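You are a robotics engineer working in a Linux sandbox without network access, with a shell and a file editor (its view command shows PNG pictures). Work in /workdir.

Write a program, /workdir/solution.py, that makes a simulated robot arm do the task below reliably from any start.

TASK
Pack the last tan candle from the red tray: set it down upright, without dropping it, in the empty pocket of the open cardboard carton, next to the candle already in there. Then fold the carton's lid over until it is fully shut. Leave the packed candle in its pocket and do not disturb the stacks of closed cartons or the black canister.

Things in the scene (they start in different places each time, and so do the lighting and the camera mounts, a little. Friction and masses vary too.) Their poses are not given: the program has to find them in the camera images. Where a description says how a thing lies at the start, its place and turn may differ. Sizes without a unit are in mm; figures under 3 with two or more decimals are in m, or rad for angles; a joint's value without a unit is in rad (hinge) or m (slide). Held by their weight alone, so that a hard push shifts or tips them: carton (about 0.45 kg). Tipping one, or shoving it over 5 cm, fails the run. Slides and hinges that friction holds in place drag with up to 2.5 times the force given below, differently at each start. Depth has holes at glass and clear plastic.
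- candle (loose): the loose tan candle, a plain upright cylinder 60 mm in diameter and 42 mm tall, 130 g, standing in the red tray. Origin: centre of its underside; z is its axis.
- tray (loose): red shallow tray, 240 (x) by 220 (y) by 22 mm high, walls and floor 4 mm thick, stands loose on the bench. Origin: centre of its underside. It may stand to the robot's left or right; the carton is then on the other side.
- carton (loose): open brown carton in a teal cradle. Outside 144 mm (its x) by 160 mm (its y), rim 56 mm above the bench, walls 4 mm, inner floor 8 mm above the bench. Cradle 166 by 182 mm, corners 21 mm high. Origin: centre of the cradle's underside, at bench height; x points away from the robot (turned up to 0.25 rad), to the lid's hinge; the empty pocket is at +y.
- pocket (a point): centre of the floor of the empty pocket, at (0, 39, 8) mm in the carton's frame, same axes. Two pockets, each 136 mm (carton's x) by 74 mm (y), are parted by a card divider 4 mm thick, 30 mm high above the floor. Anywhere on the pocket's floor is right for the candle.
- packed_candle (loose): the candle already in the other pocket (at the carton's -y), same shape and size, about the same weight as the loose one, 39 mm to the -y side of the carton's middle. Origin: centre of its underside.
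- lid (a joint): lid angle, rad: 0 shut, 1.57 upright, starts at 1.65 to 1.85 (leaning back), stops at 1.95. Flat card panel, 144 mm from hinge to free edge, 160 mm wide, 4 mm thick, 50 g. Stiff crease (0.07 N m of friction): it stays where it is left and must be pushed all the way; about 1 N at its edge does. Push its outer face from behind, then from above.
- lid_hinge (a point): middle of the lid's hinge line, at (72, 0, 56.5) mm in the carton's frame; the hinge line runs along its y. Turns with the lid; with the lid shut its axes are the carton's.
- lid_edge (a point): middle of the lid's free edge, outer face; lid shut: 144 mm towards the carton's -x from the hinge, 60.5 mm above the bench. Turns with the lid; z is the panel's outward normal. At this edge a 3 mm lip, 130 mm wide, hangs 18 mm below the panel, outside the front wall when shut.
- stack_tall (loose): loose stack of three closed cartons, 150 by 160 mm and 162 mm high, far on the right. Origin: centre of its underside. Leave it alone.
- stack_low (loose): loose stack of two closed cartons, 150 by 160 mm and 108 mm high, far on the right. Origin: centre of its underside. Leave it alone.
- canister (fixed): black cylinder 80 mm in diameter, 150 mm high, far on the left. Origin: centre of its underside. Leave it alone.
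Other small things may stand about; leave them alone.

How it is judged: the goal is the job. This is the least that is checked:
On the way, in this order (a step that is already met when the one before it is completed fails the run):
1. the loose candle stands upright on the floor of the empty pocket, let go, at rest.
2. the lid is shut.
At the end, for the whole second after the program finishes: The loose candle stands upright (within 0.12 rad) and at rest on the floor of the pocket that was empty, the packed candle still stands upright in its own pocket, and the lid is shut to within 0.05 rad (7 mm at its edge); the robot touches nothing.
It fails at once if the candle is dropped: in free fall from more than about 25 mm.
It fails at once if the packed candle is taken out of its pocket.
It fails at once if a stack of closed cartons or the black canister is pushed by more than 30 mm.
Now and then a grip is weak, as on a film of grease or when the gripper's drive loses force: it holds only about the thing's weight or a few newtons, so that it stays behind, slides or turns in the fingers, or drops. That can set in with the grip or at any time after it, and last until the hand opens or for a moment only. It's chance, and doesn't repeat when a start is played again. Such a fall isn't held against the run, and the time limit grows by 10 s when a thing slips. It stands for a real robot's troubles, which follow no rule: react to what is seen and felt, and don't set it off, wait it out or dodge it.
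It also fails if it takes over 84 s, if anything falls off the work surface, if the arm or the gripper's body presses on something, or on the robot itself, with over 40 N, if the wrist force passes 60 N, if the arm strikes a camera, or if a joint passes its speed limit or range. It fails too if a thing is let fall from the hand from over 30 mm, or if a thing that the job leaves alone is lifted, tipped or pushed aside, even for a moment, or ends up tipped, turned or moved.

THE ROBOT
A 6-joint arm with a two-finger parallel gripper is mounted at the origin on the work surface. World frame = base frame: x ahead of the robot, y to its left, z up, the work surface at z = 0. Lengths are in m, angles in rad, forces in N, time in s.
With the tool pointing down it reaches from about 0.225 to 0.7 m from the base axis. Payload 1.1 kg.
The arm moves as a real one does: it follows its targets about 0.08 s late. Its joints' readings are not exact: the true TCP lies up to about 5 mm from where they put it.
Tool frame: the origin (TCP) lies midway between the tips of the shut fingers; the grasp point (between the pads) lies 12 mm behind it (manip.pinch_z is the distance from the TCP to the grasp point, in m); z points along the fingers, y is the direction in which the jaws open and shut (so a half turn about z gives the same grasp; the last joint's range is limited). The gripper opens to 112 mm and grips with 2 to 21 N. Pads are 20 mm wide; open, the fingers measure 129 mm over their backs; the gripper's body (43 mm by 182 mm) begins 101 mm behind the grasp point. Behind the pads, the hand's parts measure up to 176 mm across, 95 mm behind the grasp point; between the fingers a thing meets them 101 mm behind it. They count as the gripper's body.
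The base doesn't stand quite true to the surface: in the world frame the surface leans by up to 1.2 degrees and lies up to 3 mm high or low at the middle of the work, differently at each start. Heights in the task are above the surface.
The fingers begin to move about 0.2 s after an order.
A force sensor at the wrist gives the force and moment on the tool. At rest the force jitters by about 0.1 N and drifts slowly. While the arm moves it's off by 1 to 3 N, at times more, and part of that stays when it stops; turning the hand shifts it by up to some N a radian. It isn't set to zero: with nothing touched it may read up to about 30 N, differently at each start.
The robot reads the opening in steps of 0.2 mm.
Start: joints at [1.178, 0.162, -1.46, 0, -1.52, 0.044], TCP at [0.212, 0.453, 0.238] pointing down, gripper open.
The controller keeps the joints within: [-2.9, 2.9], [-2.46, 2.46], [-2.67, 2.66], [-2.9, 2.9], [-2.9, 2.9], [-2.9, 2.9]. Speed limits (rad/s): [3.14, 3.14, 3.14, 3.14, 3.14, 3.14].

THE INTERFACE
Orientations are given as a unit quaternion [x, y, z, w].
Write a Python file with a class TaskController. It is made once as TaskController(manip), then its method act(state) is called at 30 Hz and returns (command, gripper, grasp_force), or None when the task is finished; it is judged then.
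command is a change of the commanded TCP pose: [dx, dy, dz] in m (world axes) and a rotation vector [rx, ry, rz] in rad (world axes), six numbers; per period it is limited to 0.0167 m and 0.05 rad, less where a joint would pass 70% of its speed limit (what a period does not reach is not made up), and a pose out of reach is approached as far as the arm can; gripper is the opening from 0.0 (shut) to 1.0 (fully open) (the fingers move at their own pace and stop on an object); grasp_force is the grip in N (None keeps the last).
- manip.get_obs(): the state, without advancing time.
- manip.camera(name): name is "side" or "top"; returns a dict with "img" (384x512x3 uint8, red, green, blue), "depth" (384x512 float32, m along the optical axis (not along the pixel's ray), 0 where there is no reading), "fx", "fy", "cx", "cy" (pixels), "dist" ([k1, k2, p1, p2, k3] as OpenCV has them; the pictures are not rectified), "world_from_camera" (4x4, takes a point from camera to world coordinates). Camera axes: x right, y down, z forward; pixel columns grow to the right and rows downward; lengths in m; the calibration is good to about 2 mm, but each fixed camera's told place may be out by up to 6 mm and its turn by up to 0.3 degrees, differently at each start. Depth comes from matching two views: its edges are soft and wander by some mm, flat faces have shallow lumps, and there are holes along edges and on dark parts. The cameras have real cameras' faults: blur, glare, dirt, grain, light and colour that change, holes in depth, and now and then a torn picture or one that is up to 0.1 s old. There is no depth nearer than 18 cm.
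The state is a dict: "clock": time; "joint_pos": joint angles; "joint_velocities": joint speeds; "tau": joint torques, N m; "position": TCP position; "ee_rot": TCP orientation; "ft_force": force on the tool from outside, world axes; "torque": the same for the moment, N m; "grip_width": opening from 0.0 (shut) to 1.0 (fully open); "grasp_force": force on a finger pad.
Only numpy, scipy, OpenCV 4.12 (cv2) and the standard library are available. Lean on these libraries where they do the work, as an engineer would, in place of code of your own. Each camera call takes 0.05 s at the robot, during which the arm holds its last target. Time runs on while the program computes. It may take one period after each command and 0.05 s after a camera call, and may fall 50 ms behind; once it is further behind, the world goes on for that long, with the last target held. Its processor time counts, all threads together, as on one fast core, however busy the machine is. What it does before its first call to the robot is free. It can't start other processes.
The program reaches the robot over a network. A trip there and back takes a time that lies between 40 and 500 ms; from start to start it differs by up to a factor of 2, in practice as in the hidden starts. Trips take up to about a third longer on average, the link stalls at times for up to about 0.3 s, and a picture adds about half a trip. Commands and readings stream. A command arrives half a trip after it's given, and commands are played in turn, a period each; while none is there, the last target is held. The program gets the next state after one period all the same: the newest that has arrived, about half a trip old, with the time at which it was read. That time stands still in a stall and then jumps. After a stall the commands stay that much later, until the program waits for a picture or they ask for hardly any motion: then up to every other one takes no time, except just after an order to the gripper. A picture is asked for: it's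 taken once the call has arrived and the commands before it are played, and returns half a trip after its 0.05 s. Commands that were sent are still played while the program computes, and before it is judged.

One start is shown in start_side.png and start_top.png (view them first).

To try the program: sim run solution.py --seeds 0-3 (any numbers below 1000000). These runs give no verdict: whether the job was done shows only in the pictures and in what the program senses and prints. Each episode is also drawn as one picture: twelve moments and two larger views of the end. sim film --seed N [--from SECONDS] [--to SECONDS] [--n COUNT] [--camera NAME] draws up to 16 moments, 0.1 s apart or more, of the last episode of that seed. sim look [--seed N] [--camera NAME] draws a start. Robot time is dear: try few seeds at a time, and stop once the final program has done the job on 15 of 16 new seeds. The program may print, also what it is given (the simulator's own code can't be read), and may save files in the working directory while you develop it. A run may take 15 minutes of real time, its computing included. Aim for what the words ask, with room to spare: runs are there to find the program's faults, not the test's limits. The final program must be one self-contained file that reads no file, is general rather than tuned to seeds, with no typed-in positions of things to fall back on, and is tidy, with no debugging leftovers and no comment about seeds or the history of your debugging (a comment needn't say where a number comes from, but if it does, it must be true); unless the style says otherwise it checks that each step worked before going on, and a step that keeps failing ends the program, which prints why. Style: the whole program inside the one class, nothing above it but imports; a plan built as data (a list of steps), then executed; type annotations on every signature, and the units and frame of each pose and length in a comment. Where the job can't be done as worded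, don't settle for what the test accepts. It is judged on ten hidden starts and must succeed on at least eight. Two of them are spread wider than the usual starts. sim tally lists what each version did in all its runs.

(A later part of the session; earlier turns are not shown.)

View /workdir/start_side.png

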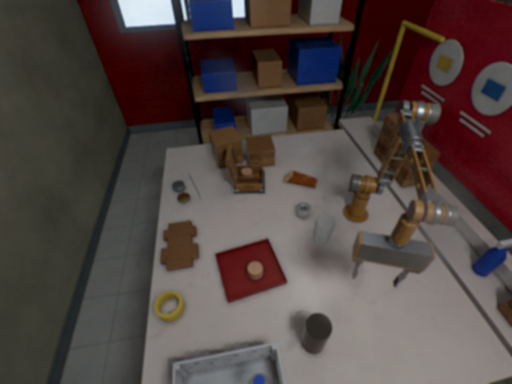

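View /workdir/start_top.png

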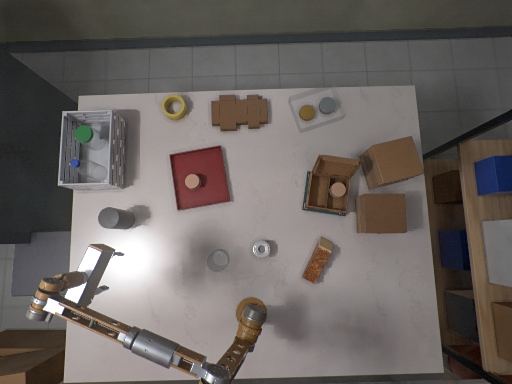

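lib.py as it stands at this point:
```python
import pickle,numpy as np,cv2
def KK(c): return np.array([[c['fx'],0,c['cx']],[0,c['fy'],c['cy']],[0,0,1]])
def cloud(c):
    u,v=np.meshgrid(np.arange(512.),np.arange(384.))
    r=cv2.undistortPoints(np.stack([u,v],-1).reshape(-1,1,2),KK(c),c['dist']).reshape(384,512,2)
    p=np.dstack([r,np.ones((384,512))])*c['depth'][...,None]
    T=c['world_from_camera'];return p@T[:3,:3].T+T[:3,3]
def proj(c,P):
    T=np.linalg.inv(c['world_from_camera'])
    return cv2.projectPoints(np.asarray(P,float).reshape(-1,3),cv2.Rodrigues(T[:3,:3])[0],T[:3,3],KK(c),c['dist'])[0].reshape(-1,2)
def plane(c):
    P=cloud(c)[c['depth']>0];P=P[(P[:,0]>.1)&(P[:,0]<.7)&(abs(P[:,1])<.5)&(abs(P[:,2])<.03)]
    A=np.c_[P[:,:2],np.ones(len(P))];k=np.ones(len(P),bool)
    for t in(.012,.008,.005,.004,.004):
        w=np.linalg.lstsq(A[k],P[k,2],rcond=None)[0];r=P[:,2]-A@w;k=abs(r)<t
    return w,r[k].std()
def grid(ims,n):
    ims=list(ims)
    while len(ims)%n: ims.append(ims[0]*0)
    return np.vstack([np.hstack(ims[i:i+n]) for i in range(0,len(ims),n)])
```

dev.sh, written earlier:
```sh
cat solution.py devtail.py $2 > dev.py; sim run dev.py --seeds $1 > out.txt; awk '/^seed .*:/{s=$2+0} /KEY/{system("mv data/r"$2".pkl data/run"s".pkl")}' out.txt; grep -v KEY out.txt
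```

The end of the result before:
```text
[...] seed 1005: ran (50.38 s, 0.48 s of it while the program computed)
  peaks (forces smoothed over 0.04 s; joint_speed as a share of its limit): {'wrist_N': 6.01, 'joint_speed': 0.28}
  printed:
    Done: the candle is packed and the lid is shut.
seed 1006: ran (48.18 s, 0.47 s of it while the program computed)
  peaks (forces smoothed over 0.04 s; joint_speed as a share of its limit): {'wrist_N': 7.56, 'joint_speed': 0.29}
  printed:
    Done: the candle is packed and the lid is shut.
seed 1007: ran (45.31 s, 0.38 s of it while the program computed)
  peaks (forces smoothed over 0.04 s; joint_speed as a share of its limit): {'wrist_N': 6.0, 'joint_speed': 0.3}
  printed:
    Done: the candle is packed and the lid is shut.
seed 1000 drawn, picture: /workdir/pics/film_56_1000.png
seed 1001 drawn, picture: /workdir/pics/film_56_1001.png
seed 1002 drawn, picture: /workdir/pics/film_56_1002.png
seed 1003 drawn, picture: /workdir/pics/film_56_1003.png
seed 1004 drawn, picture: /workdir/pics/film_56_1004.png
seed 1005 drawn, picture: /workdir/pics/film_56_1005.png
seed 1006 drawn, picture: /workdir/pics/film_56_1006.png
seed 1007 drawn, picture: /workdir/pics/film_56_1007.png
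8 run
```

```bash
cd /workdir; sim run solution.py --seeds 1008-1015 | grep -v "drawn\|printed"; sim tally; python3 - <<'E'
import cv2,glob
from lib import grid
ims=[]
for n in range(1000,1016):
    im=cv2.imread(sorted(glob.glob(f'pics/film_*_{n}.png'))[-1])[675+80:675+340,50:530].copy();cv2.putText(im,str(n),(4,16),0,.6,(0,255,0),2);ims.append(im)
cv2.imwrite('a.png',grid(ims,4))
E
```

View /workdir/a.png

```text
seed 1008: ran (46.52 s, 0.52 s of it while the program computed)
  peaks (forces smoothed over 0.04 s; joint_speed as a share of its limit): {'wrist_N': 6.79, 'joint_speed': 0.32}
    Done: the candle is packed and the lid is shut.
seed 1009: ran (46.37 s, 0.53 s of it while the program computed)
  peaks (forces smoothed over 0.04 s; joint_speed as a share of its limit): {'wrist_N': 7.09, 'joint_speed': 0.46}
    Done: the candle is packed and the lid is shut.
seed 1010: ran (45.91 s, 0.55 s of it while the program computed)
  peaks (forces smoothed over 0.04 s; joint_speed as a share of its limit): {'wrist_N': 6.21, 'joint_speed': 0.32}
    Done: the candle is packed and the lid is shut.
seed 1011: ran (59.2 s, 0.64 s of it while the program computed)
  peaks (forces smoothed over 0.04 s; joint_speed as a share of its limit): {'wrist_N': 7.7, 'joint_speed': 0.28}
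    11.0 s: step 'pick' failed: no firm grip on the candle (60 mm, 11.1 N).
    15.3 s: step 'inspect' failed: the candle is not on the pocket's floor.
    Done: the candle is packed and the lid is shut.
seed 1012: ran (47.68 s, 0.5 s of it while the program computed)
  peaks (forces smoothed over 0.04 s; joint_speed as a share of its limit): {'wrist_N': 7.06, 'joint_speed': 0.27}
    Done: the candle is packed and the lid is shut.
seed 1013: ran (46.13 s, 0.47 s of it while the program computed)
  peaks (forces smoothed over 0.04 s; joint_speed as a share of its limit): {'wrist_N': 7.6, 'joint_speed': 0.47}
    Done: the candle is packed and the lid is shut.
seed 1014: ran (47.45 s, 0.45 s of it while the program computed)
  peaks (forces smoothed over 0.04 s; joint_speed as a share of its limit): {'wrist_N': 6.81, 'joint_speed': 0.3}
    Done: the candle is packed and the lid is shut.
seed 1015: ran (45.92 s, 0.5 s of it while the program computed)
  peaks (forces smoothed over 0.04 s; joint_speed as a share of its limit): {'wrist_N': 5.77, 'joint_speed': 0.27}
    Done: the candle is packed and the lid is shut.
8 run
versions 1-1: 8 runs
version 2, probe2.py: 1 runs, on seeds 0; peak wrist force 1 N, highest fall 0 mm, largest shift of a thing to be left alone 0 mm
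version 3, probe.py: 16 runs, on seeds 8-23; peak wrist force 0 N, highest fall 0 mm, largest shift of a thing to be left alone 0 mm
version 4, dev.py: 2 runs, on seeds 0-1; peak wrist force 10 N, highest fall 0 mm, largest shift of a thing to be left alone 0 mm
version 5, dev.py: 4 runs, on seeds 4-7; peak wrist force 8 N, highest fall 0 mm, largest shift of a thing to be left alone 0 mm
version 6, dev.py: 3 runs, on seeds 8-10; peak wrist force 20 N, highest fall 52 mm, largest shift of a thing to be left alone 35 mm
version 7, dev.py: 1 runs, on seeds 8; peak wrist force 2 N, highest fall 0 mm, largest shift of a thing to be left alone 0 mm
version 8, dev.py: 1 runs, on seeds 8; peak wrist force 8 N, highest fall 0 mm, largest shift of a thing to be left alone 0 mm
version 9, dev.py: 3 runs, on seeds 6,13,20; peak wrist force 6 N, highest fall 0 mm, largest shift of a thing to be left alone 0 mm
version 10, dev.py: 3 runs, on seeds 11,22-23; peak wrist force 8 N, highest fall 0 mm, largest shift of a thing to be left alone 0 mm
version 11, dev.py: 4 runs, on seeds 2-3,15,17; peak wrist force 10 N, highest fall 21 mm, largest shift of a thing to be left alone 0 mm
version 12, dev.py: 2 runs, on seeds 2,17; peak wrist force 7 N, highest fall 43 mm, largest shift of a thing to be left alone 0 mm
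version 13, solution.py as it stands: 16 runs, on seeds 1000-1015; peak wrist force 8 N, highest fall 0 mm, largest shift of a thing to be left alone 0 mm
```

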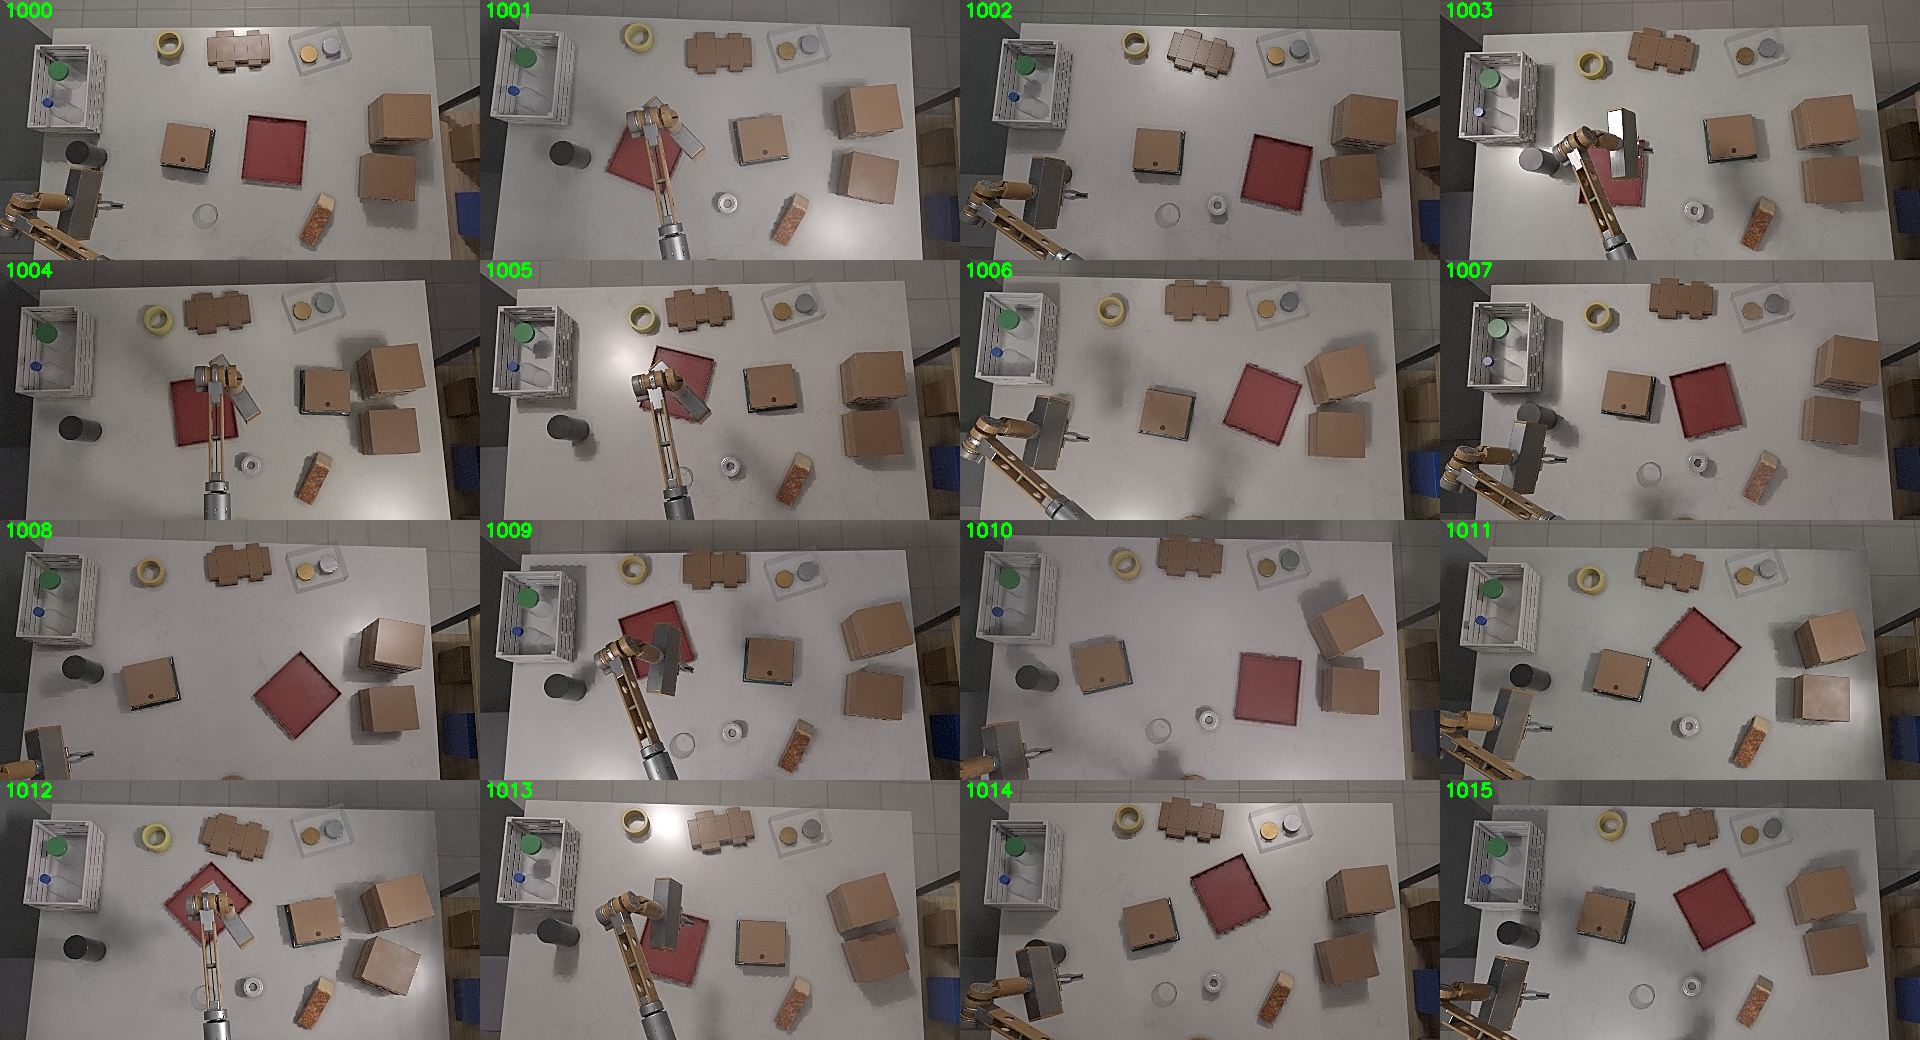

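```bash
cd /workdir; for n in $(seq 1000 1015); do sim film --seed $n --n 16 --camera top >/dev/null; done; python3 - <<'E'
import cv2,glob,os,numpy as np
from lib import grid
ims=[]
for n in range(1000,1016):
    im=cv2.imread(max(glob.glob(f'pics/part_*_{n}.png'),key=os.path.getmtime));h,w=im.shape[0]//4,im.shape[1]//4
    for k in (0,9 if n==1011 else 8,10 if n==1011 else 7,15):
        t=im[k//4*h:(k//4+1)*h,k%4*w:(k%4+1)*w][int(.3*h):int(.68*h),int(.25*w):int(.75*w)]
        t=cv2.resize(t,(250,142),interpolation=cv2.INTER_CUBIC)
        if k==0:cv2.putText(t,str(n),(2,12),0,.45,(0,255,0))
        ims.append(t)
cv2.imwrite('a.png',grid(ims,8))
E
mkdir -p dev; mv dev.py dev.sh devtail.py ed*.py inj*.py kin*.py lib.py off.py probe*.py tr.py v*.py out.txt data b.png dev/; ls
```

View /workdir/a.png

```text
a.png
dev
pics
solution.py
start_side.png
start_top.png
```

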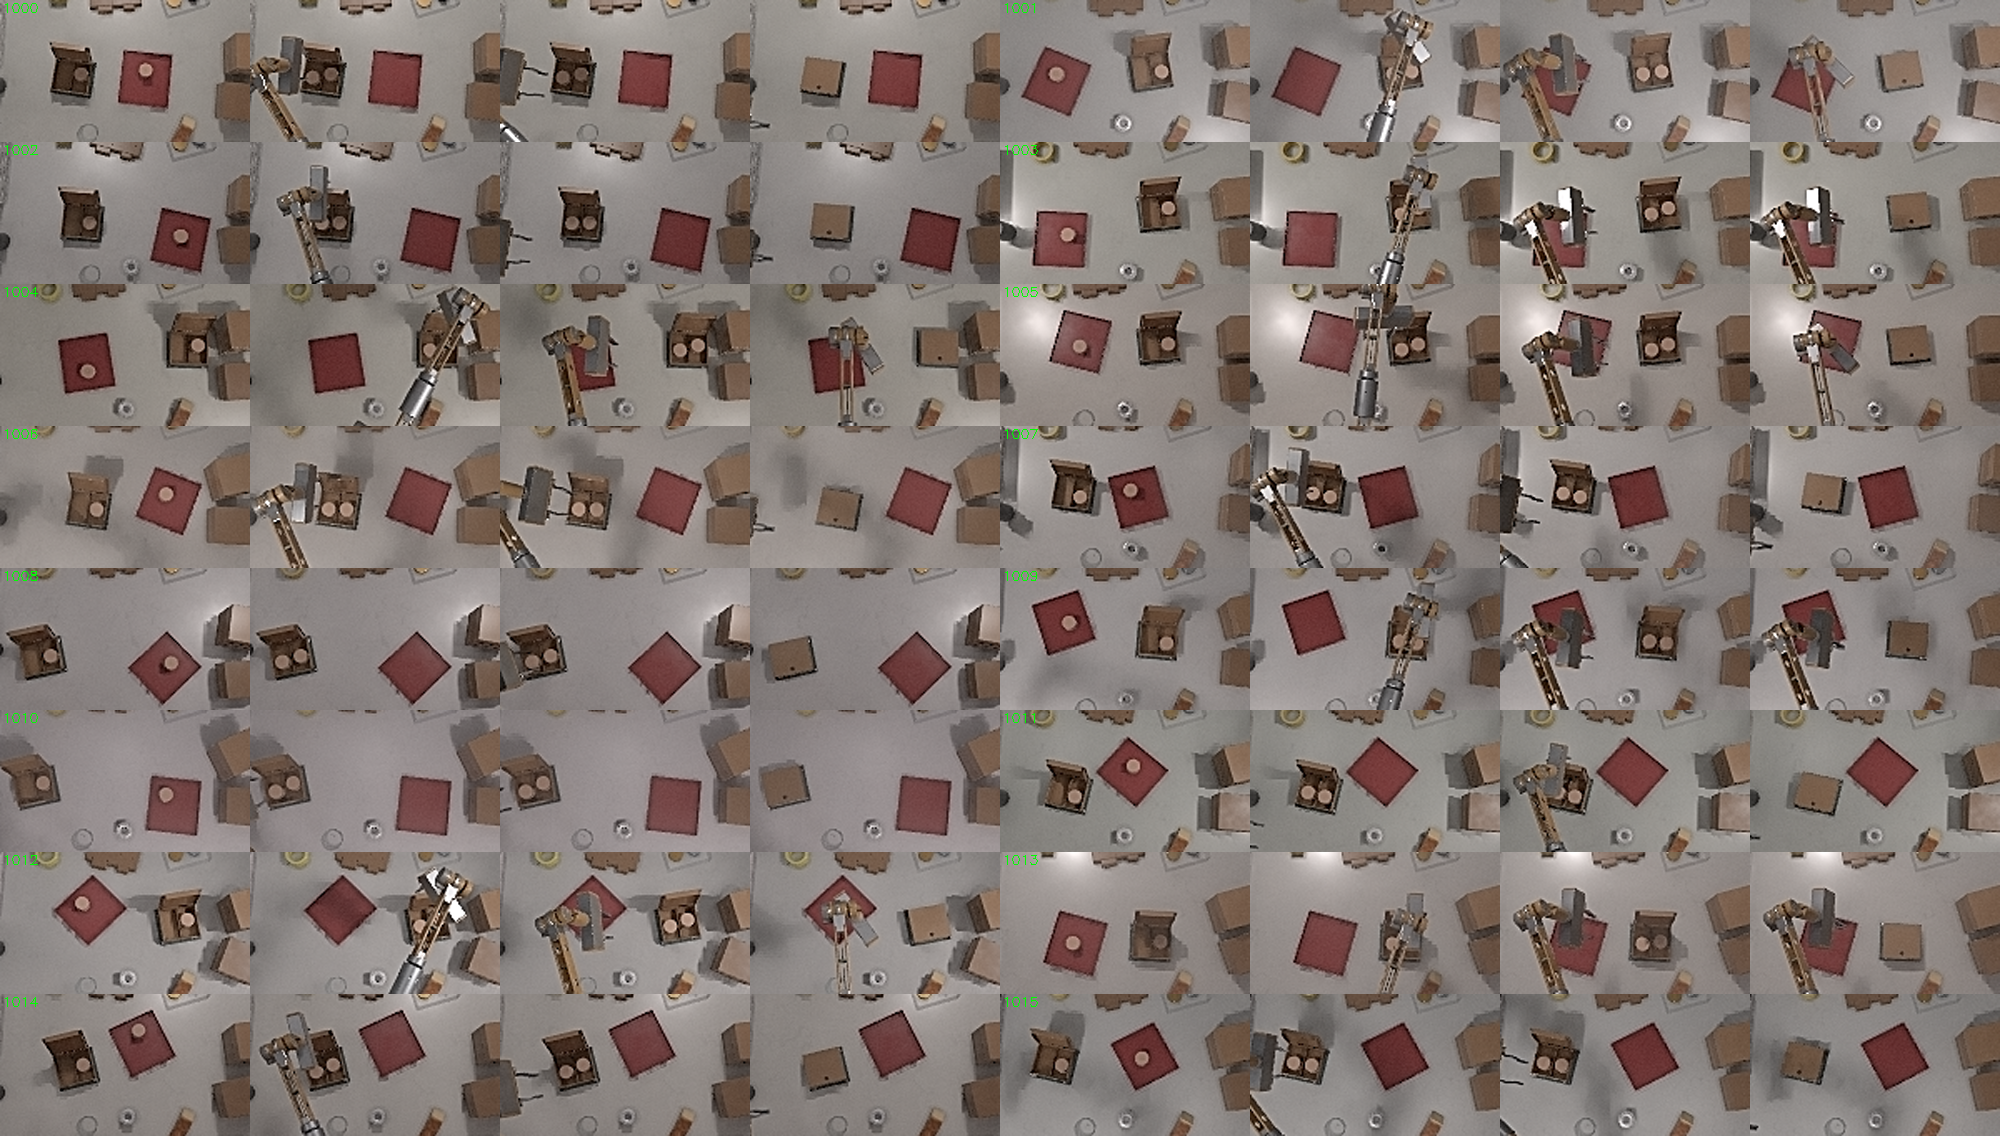

